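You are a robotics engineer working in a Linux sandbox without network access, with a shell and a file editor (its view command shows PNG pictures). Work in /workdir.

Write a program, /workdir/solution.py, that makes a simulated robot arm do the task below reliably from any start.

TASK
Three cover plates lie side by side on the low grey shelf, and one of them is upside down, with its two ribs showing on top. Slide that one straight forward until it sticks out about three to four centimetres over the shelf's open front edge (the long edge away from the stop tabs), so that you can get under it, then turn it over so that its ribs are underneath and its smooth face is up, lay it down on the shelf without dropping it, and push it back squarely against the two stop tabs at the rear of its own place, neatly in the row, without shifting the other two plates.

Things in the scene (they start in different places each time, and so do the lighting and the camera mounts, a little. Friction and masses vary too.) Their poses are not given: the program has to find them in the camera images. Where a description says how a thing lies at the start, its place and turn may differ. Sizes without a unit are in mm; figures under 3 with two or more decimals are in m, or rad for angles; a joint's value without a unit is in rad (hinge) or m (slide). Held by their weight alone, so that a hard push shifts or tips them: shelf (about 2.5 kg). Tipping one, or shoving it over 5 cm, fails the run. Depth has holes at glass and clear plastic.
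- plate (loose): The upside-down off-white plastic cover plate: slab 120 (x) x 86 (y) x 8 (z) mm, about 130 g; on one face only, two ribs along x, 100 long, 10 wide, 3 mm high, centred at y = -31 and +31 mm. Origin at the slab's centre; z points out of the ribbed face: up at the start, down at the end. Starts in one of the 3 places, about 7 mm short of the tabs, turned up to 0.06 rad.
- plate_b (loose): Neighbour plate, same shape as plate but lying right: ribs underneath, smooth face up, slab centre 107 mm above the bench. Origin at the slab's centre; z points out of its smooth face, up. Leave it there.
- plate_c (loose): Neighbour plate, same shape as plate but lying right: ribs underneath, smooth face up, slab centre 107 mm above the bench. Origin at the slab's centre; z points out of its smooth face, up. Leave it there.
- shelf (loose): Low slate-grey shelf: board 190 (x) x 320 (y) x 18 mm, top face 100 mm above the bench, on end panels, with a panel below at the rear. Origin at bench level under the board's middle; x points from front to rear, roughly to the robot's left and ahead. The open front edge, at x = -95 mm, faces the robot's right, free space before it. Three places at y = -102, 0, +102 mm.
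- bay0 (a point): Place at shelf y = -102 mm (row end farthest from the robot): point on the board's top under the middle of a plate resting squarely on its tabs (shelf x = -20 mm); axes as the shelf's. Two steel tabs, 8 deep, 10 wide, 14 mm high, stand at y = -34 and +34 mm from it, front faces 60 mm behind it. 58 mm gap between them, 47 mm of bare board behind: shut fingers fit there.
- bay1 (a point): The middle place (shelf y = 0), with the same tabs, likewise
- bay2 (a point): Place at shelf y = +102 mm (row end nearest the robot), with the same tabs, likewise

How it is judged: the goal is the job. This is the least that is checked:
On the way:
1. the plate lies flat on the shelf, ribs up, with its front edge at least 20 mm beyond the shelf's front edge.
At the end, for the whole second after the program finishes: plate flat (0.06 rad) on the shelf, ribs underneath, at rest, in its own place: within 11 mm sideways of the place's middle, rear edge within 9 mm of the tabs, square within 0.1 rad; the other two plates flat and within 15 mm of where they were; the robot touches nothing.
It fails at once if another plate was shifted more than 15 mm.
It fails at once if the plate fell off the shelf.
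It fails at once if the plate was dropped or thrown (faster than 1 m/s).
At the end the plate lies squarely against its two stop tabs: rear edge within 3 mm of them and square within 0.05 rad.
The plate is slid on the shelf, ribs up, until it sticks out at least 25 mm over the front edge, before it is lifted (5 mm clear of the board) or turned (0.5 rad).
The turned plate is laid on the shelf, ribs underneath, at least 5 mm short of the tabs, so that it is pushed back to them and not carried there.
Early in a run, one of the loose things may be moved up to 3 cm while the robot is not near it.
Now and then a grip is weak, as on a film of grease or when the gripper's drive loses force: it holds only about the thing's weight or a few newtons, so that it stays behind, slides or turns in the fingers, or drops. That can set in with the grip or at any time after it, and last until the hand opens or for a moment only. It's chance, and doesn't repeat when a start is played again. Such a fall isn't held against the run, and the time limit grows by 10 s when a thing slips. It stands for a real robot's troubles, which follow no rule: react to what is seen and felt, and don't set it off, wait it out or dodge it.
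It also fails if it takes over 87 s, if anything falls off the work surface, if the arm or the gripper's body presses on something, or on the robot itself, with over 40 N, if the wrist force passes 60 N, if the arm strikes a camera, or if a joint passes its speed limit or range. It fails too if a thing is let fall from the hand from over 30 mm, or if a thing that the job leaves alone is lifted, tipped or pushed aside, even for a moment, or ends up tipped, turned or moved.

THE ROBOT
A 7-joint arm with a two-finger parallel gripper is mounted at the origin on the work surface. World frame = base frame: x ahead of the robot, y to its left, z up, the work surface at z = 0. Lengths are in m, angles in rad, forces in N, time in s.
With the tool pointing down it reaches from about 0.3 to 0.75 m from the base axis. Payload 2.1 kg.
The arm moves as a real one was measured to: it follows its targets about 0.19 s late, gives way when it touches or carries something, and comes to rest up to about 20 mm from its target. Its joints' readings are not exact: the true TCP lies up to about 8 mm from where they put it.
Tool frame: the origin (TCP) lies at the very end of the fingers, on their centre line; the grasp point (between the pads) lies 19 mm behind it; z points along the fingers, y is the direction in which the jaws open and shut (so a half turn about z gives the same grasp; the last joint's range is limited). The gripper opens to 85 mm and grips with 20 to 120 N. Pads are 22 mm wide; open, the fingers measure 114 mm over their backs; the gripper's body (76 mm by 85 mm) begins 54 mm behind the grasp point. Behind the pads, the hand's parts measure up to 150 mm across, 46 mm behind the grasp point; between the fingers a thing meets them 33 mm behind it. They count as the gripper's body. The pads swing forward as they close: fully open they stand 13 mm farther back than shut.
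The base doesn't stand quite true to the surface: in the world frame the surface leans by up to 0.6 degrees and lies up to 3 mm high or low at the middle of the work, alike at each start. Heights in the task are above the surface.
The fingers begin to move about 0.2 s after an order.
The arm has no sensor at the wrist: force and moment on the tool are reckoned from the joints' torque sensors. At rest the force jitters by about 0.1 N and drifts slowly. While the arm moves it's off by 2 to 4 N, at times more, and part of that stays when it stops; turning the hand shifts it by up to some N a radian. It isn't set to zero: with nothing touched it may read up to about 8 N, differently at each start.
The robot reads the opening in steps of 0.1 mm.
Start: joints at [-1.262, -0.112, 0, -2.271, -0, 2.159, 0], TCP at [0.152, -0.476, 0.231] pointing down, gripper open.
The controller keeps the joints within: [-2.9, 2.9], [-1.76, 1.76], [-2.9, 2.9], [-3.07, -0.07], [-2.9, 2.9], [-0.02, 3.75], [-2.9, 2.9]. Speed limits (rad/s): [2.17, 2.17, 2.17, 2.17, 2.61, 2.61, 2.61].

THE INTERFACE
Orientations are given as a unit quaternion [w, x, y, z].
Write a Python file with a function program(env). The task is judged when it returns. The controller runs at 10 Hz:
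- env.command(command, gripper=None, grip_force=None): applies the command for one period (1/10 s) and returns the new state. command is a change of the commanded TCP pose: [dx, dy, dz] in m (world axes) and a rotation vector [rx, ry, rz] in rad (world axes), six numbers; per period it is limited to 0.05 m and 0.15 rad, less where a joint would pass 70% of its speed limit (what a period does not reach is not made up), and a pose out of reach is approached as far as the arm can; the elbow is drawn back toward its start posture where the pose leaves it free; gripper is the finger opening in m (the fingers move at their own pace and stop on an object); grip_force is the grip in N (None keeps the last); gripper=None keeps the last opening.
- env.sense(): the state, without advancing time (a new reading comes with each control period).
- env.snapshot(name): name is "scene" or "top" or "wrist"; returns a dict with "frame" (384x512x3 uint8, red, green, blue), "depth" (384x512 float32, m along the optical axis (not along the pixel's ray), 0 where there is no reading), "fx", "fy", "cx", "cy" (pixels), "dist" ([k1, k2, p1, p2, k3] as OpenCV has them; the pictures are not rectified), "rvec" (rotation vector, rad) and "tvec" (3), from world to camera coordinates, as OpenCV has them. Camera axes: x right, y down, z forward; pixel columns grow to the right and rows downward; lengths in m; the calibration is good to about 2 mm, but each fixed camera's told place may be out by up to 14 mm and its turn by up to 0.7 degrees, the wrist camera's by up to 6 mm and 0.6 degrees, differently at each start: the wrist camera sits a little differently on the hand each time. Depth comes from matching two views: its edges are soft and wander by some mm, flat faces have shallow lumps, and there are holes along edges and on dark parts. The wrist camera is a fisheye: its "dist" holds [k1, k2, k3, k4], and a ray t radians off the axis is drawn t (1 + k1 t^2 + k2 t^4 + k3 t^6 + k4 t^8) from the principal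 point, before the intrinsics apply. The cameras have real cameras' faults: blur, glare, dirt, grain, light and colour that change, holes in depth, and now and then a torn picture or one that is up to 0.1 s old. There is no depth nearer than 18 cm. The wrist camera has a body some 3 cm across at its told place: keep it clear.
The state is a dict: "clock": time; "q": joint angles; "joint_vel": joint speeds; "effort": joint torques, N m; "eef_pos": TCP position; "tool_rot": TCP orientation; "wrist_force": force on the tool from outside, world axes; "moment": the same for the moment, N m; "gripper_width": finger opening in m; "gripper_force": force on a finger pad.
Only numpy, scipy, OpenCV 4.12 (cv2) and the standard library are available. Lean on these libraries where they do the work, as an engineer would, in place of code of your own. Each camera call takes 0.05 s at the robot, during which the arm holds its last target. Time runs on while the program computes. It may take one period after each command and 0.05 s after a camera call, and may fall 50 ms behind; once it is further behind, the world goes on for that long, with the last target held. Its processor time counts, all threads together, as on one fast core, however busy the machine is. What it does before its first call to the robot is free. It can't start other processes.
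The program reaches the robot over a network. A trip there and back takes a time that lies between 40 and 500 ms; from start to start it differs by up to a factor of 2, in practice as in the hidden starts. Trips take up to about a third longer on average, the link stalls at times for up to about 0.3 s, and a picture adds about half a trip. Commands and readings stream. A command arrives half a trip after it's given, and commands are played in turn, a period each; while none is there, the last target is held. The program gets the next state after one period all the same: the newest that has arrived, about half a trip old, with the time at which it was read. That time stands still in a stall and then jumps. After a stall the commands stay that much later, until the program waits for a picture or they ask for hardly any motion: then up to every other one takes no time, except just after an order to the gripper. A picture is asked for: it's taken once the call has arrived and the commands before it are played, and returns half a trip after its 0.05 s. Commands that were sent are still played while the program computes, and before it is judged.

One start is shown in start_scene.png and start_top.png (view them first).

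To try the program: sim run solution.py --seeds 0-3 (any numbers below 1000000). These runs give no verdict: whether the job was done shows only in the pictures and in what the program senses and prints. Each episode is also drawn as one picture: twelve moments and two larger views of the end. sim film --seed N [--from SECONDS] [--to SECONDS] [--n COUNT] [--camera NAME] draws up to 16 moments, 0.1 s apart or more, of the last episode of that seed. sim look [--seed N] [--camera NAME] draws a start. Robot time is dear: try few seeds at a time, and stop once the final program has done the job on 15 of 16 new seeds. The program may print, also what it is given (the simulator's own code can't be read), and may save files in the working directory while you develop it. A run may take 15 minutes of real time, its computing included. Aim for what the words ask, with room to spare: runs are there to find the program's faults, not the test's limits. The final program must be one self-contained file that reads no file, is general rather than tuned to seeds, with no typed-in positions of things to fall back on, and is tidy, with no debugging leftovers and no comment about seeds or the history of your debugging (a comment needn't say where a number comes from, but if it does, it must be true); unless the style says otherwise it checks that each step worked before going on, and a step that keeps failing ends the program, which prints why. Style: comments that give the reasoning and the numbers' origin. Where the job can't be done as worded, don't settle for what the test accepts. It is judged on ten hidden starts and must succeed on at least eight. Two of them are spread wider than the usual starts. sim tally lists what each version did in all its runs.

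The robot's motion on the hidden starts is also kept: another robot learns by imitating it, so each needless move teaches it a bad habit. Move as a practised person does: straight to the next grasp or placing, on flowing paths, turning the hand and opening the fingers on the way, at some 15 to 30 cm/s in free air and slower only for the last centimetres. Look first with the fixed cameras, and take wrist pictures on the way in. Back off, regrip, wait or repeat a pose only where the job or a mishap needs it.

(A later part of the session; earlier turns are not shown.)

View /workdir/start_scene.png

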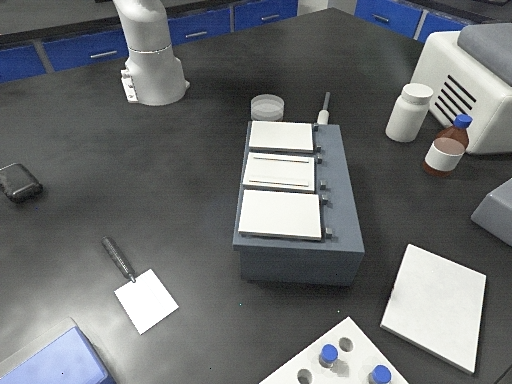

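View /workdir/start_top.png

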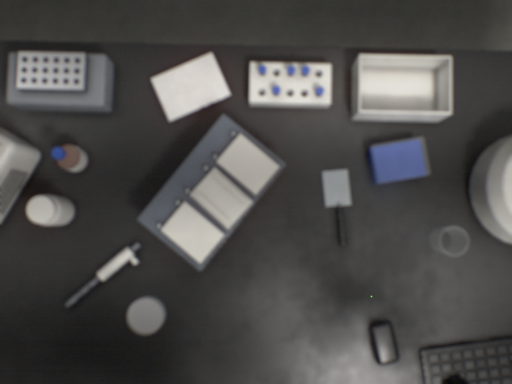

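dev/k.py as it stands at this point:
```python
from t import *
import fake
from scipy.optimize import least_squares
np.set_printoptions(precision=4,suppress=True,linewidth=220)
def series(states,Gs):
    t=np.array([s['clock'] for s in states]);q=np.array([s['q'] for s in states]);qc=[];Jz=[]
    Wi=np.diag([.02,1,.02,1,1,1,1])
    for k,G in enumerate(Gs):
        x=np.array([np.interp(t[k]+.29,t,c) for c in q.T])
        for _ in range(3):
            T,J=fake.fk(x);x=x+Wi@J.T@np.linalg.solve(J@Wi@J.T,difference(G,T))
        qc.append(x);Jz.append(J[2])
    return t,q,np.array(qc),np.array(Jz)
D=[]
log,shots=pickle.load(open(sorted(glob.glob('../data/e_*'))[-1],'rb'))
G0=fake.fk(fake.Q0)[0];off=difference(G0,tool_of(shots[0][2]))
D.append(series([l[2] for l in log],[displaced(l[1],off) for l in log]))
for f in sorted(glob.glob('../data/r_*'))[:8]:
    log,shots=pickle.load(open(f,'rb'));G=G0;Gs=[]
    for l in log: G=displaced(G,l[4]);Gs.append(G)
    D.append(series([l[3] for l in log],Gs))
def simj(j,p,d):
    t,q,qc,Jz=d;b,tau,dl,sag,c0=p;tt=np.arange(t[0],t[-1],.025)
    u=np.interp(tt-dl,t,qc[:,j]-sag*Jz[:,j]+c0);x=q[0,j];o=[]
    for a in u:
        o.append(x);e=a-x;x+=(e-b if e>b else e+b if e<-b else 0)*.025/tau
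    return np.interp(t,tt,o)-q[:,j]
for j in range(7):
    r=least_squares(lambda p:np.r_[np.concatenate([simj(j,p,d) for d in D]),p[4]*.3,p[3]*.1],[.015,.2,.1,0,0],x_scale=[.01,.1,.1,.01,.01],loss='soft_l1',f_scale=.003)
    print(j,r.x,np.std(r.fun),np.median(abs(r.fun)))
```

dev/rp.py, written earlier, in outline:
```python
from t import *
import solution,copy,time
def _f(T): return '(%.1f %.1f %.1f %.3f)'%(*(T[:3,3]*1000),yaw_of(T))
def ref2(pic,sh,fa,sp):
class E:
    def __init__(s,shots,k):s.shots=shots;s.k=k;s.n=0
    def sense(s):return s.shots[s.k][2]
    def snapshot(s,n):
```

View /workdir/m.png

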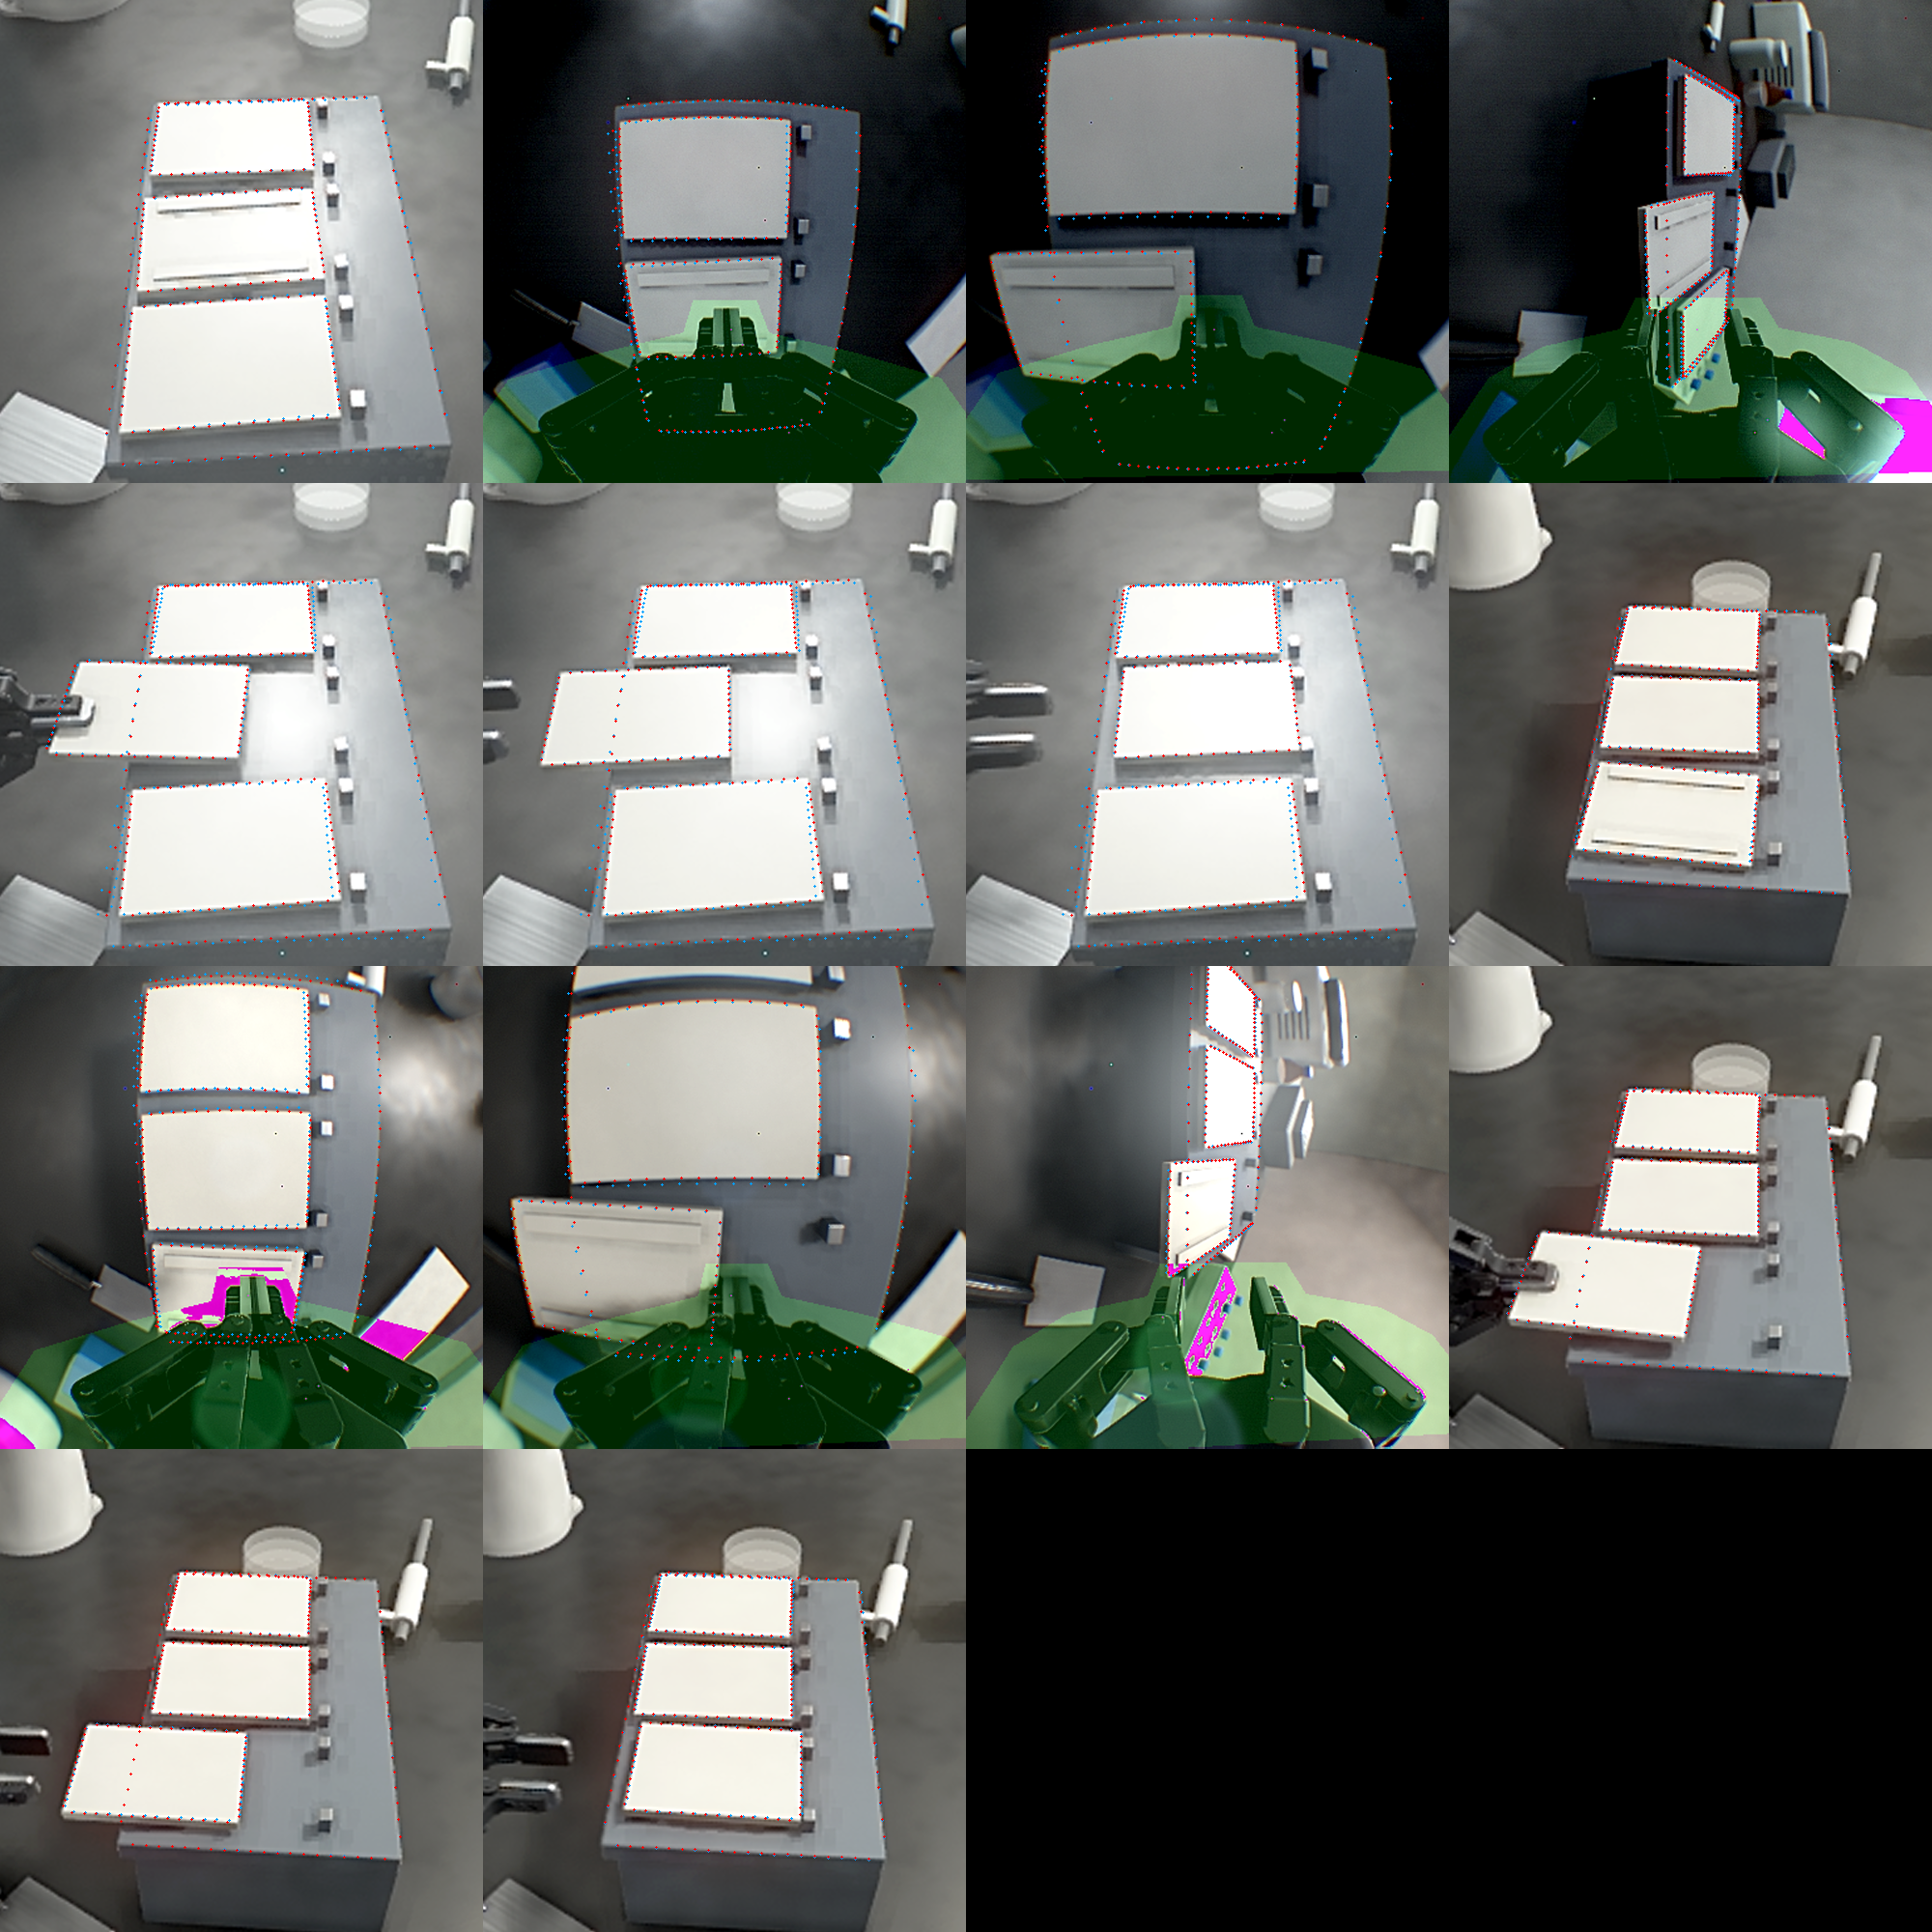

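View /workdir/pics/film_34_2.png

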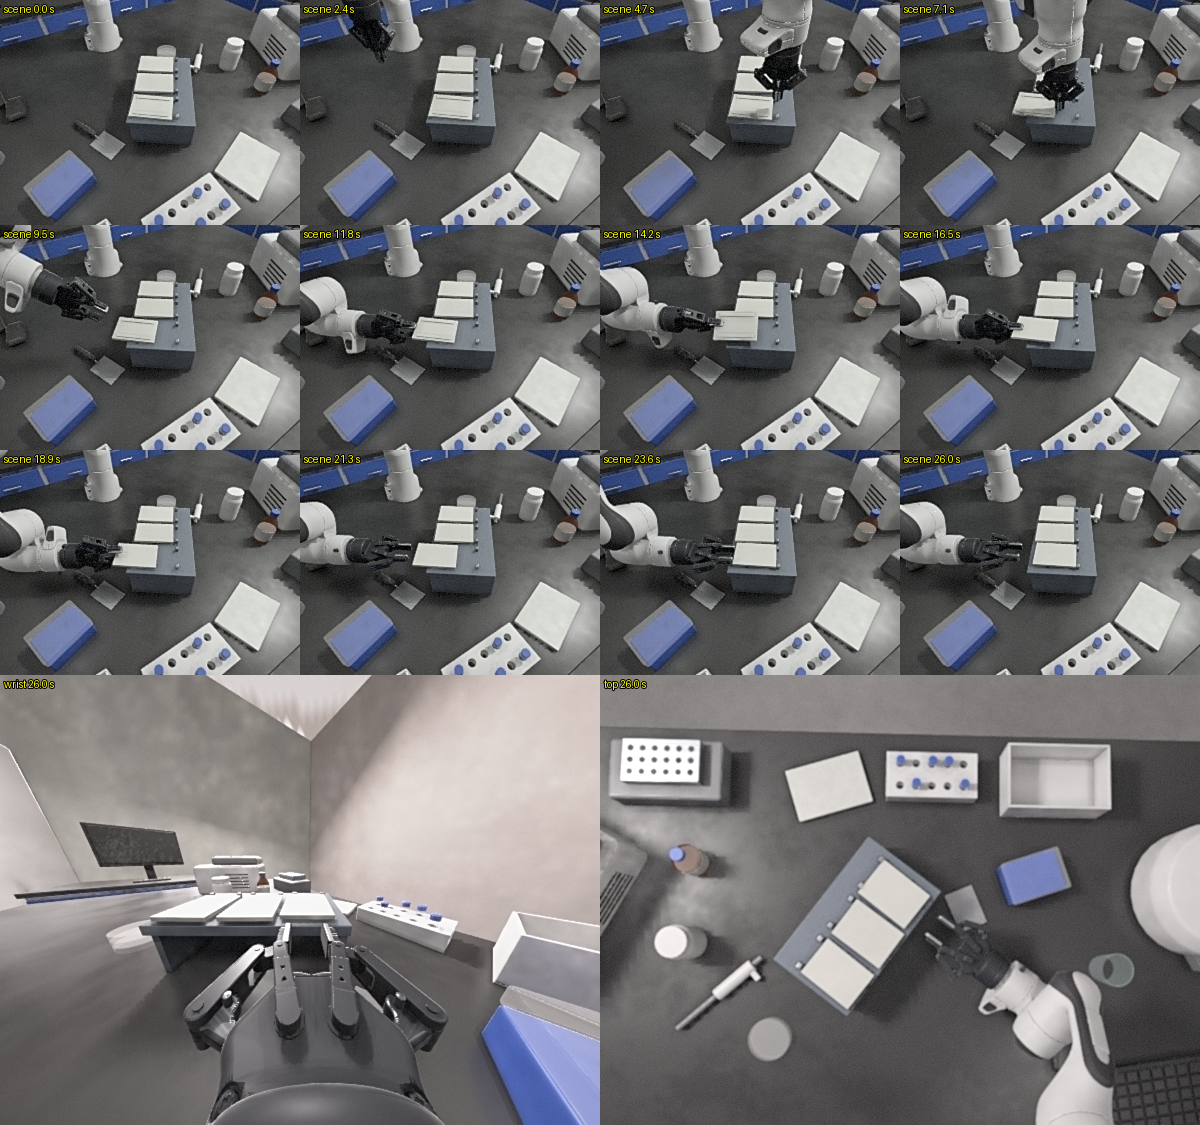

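```bash
cd /workdir/dev; cat >> k.py <<'E'
im=np.full((4*330,1900,3),255,np.uint8)
for row,(j,d) in enumerate([(5,D[0]),(5,D[2]),(5,D[3]),(4,D[2])]):
    t,q,qc,Jz=d;e=np.interp(t-.15,t,qc[:,j])-q[:,j];v=np.gradient(q[:,j],t+np.arange(len(t))*1e-3);y0=row*330+165
    for yy in range(-150,151,50):cv2.line(im,(0,y0+yy),(1900,y0+yy),(0,0,0) if yy==0 else (220,220,220))
    for y,c in(((e-.15*v)*2500,(0,0,255)),(np.tanh(v*10)*100,(255,0,0))):
        cv2.polylines(im,[np.c_[t*62,y0-np.clip(y,-160,160)].astype(np.int32)],False,c)
cv2.imwrite('../m.png',im)
E
python3 k.py
cat > l.py <<'E'
from rp import *
for name in sys.argv[1:]:
  log,shots=load(name)
  for k,(n,sh,st,tag,i,vs) in enumerate(shots):
    if n!='wrist':continue
    j=Job(E(shots,k));vars(j).update(copy.deepcopy(vs));getattr(j,tag)();pic=last['pic'];S,F,_=last['r']
    def model(x):
        top=S@flat(0,0,.1)@pose(x[:3],x[3:6]);b=top@flat(0,0,-.1)
        return [(top,BOARD_OUTLINE)]+[(b@f@flat(d[0],d[1],0,d[2]),PLATE_OUTLINE) for f,d in zip(F,x[6:].reshape(-1,3))]
    fr,_=fit(pic,model,np.r_[[.01]*3,[.03]*3,[.002,.002,.01]*len(F)]);S2=fr[0]@flat(0,0,-.1)
    c=apply(inv(S2),pic.cloud(2));o=[]
    for f in F:
        m=(abs(c[:,:2]-f[:2,3])<(.04,.018)).all(1)&(abs(c[:,2]-.11)<.02);o.append(np.median(c[m,2]-f[2,3])*1000 if m.sum() else 0)
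    p=(-.05,BAY_Y[j.bay],.1);told=Picture(sh,True).view
    print(name,tag,apply(S,p)*1000,apply(S2,p)*1000,'tilt',(S[2,:2])*1000,S2[2,:2]*1000,'depth-h',np.array(o),'cam in tool',(inv(tool_of(st))@inv(told))[:3,3]*1000)
E
python3 l.py 493_514 493_130
```

View /workdir/m.png

```text
0 [0.001  0.0296 0.2855 0.     0.0004] 0.0027028705631462935 0.0015569934360790405
1 [ 0.0199  0.1176  0.2663 -0.0245  0.0263] 0.00698635101579434 0.003828290721161698
2 [-0.0013  0.1246  0.1953 -0.0061 -0.0008] 0.004762748993282422 0.0027804745708100084
3 [0.0234 0.1374 0.2604 0.0026 0.0029] 0.006770357242857493 0.00442447859979056
4 [0.0174 0.0587 0.2584 0.1092 0.0085] 0.007807311400420613 0.004286476445322252
5 [0.0209 0.1637 0.1713 0.0368 0.0119] 0.009984492549879858 0.006613708956767939
6 [ 0.0251  0.1002  0.2334 -0.     -0.0042] 0.021399508919866944 0.005966348757329376
493_514 look_from_above [ 547.1 -153.6  100.6] [ 547.4 -152.9   99.9] tilt [-19.2 -18.7] [-23.3 -18.1] depth-h [1.7 1.6] cam in tool [ -84.1    4.1 -141.2]
493_514 look_after_slide [ 544.5 -150.9  102.2] [ 545.5 -148.9  102.6] tilt [-6.3 -7.1] [-23.3 -12.7] depth-h [0 0] cam in tool [ -81.2    5.1 -141.8]
493_514 look_from_front [ 533.2 -148.7   91.1] [ 533.3 -148.3   90.9] tilt [-27.9   5.3] [-29.2   5.5] depth-h [0.6 0.2 0.2] cam in tool [ -83.2    6.1 -142.3]
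493_130 look_from_above [ 571.5 -108.4   98.9] [ 571.8 -108.    98.4] tilt [-12.5 -22.5] [-17.6 -22. ] depth-h [1.  1.5 1.7] cam in tool [ -84.1    5.2 -141.6]
493_130 look_after_slide [ 568.9 -105.5   99.5] [ 569.5 -104.5   99.6] tilt [-6.  -9.6] [-16.8 -11. ] depth-h [0 0] cam in tool [ -81.6    5.9 -141.3]
493_130 look_from_front [ 560.1 -100.1   91.6] [ 559.2 -101.4   91.8] tilt [-18.3  11.1] [-19.5  13.5] depth-h [ 0.5  0.4 -0.4] cam in tool [ -82.3    7.7 -142.4]
/workdir/dev/k.py:26: RuntimeWarning: overflow encountered in scalar divide
  o.append(x);e=a-x;x+=(e-b if e>b else e+b if e<-b else 0)*.025/tau
/workdir/dev/k.py:26: RuntimeWarning: invalid value encountered in scalar add
  o.append(x);e=a-x;x+=(e-b if e>b else e+b if e<-b else 0)*.025/tau
```

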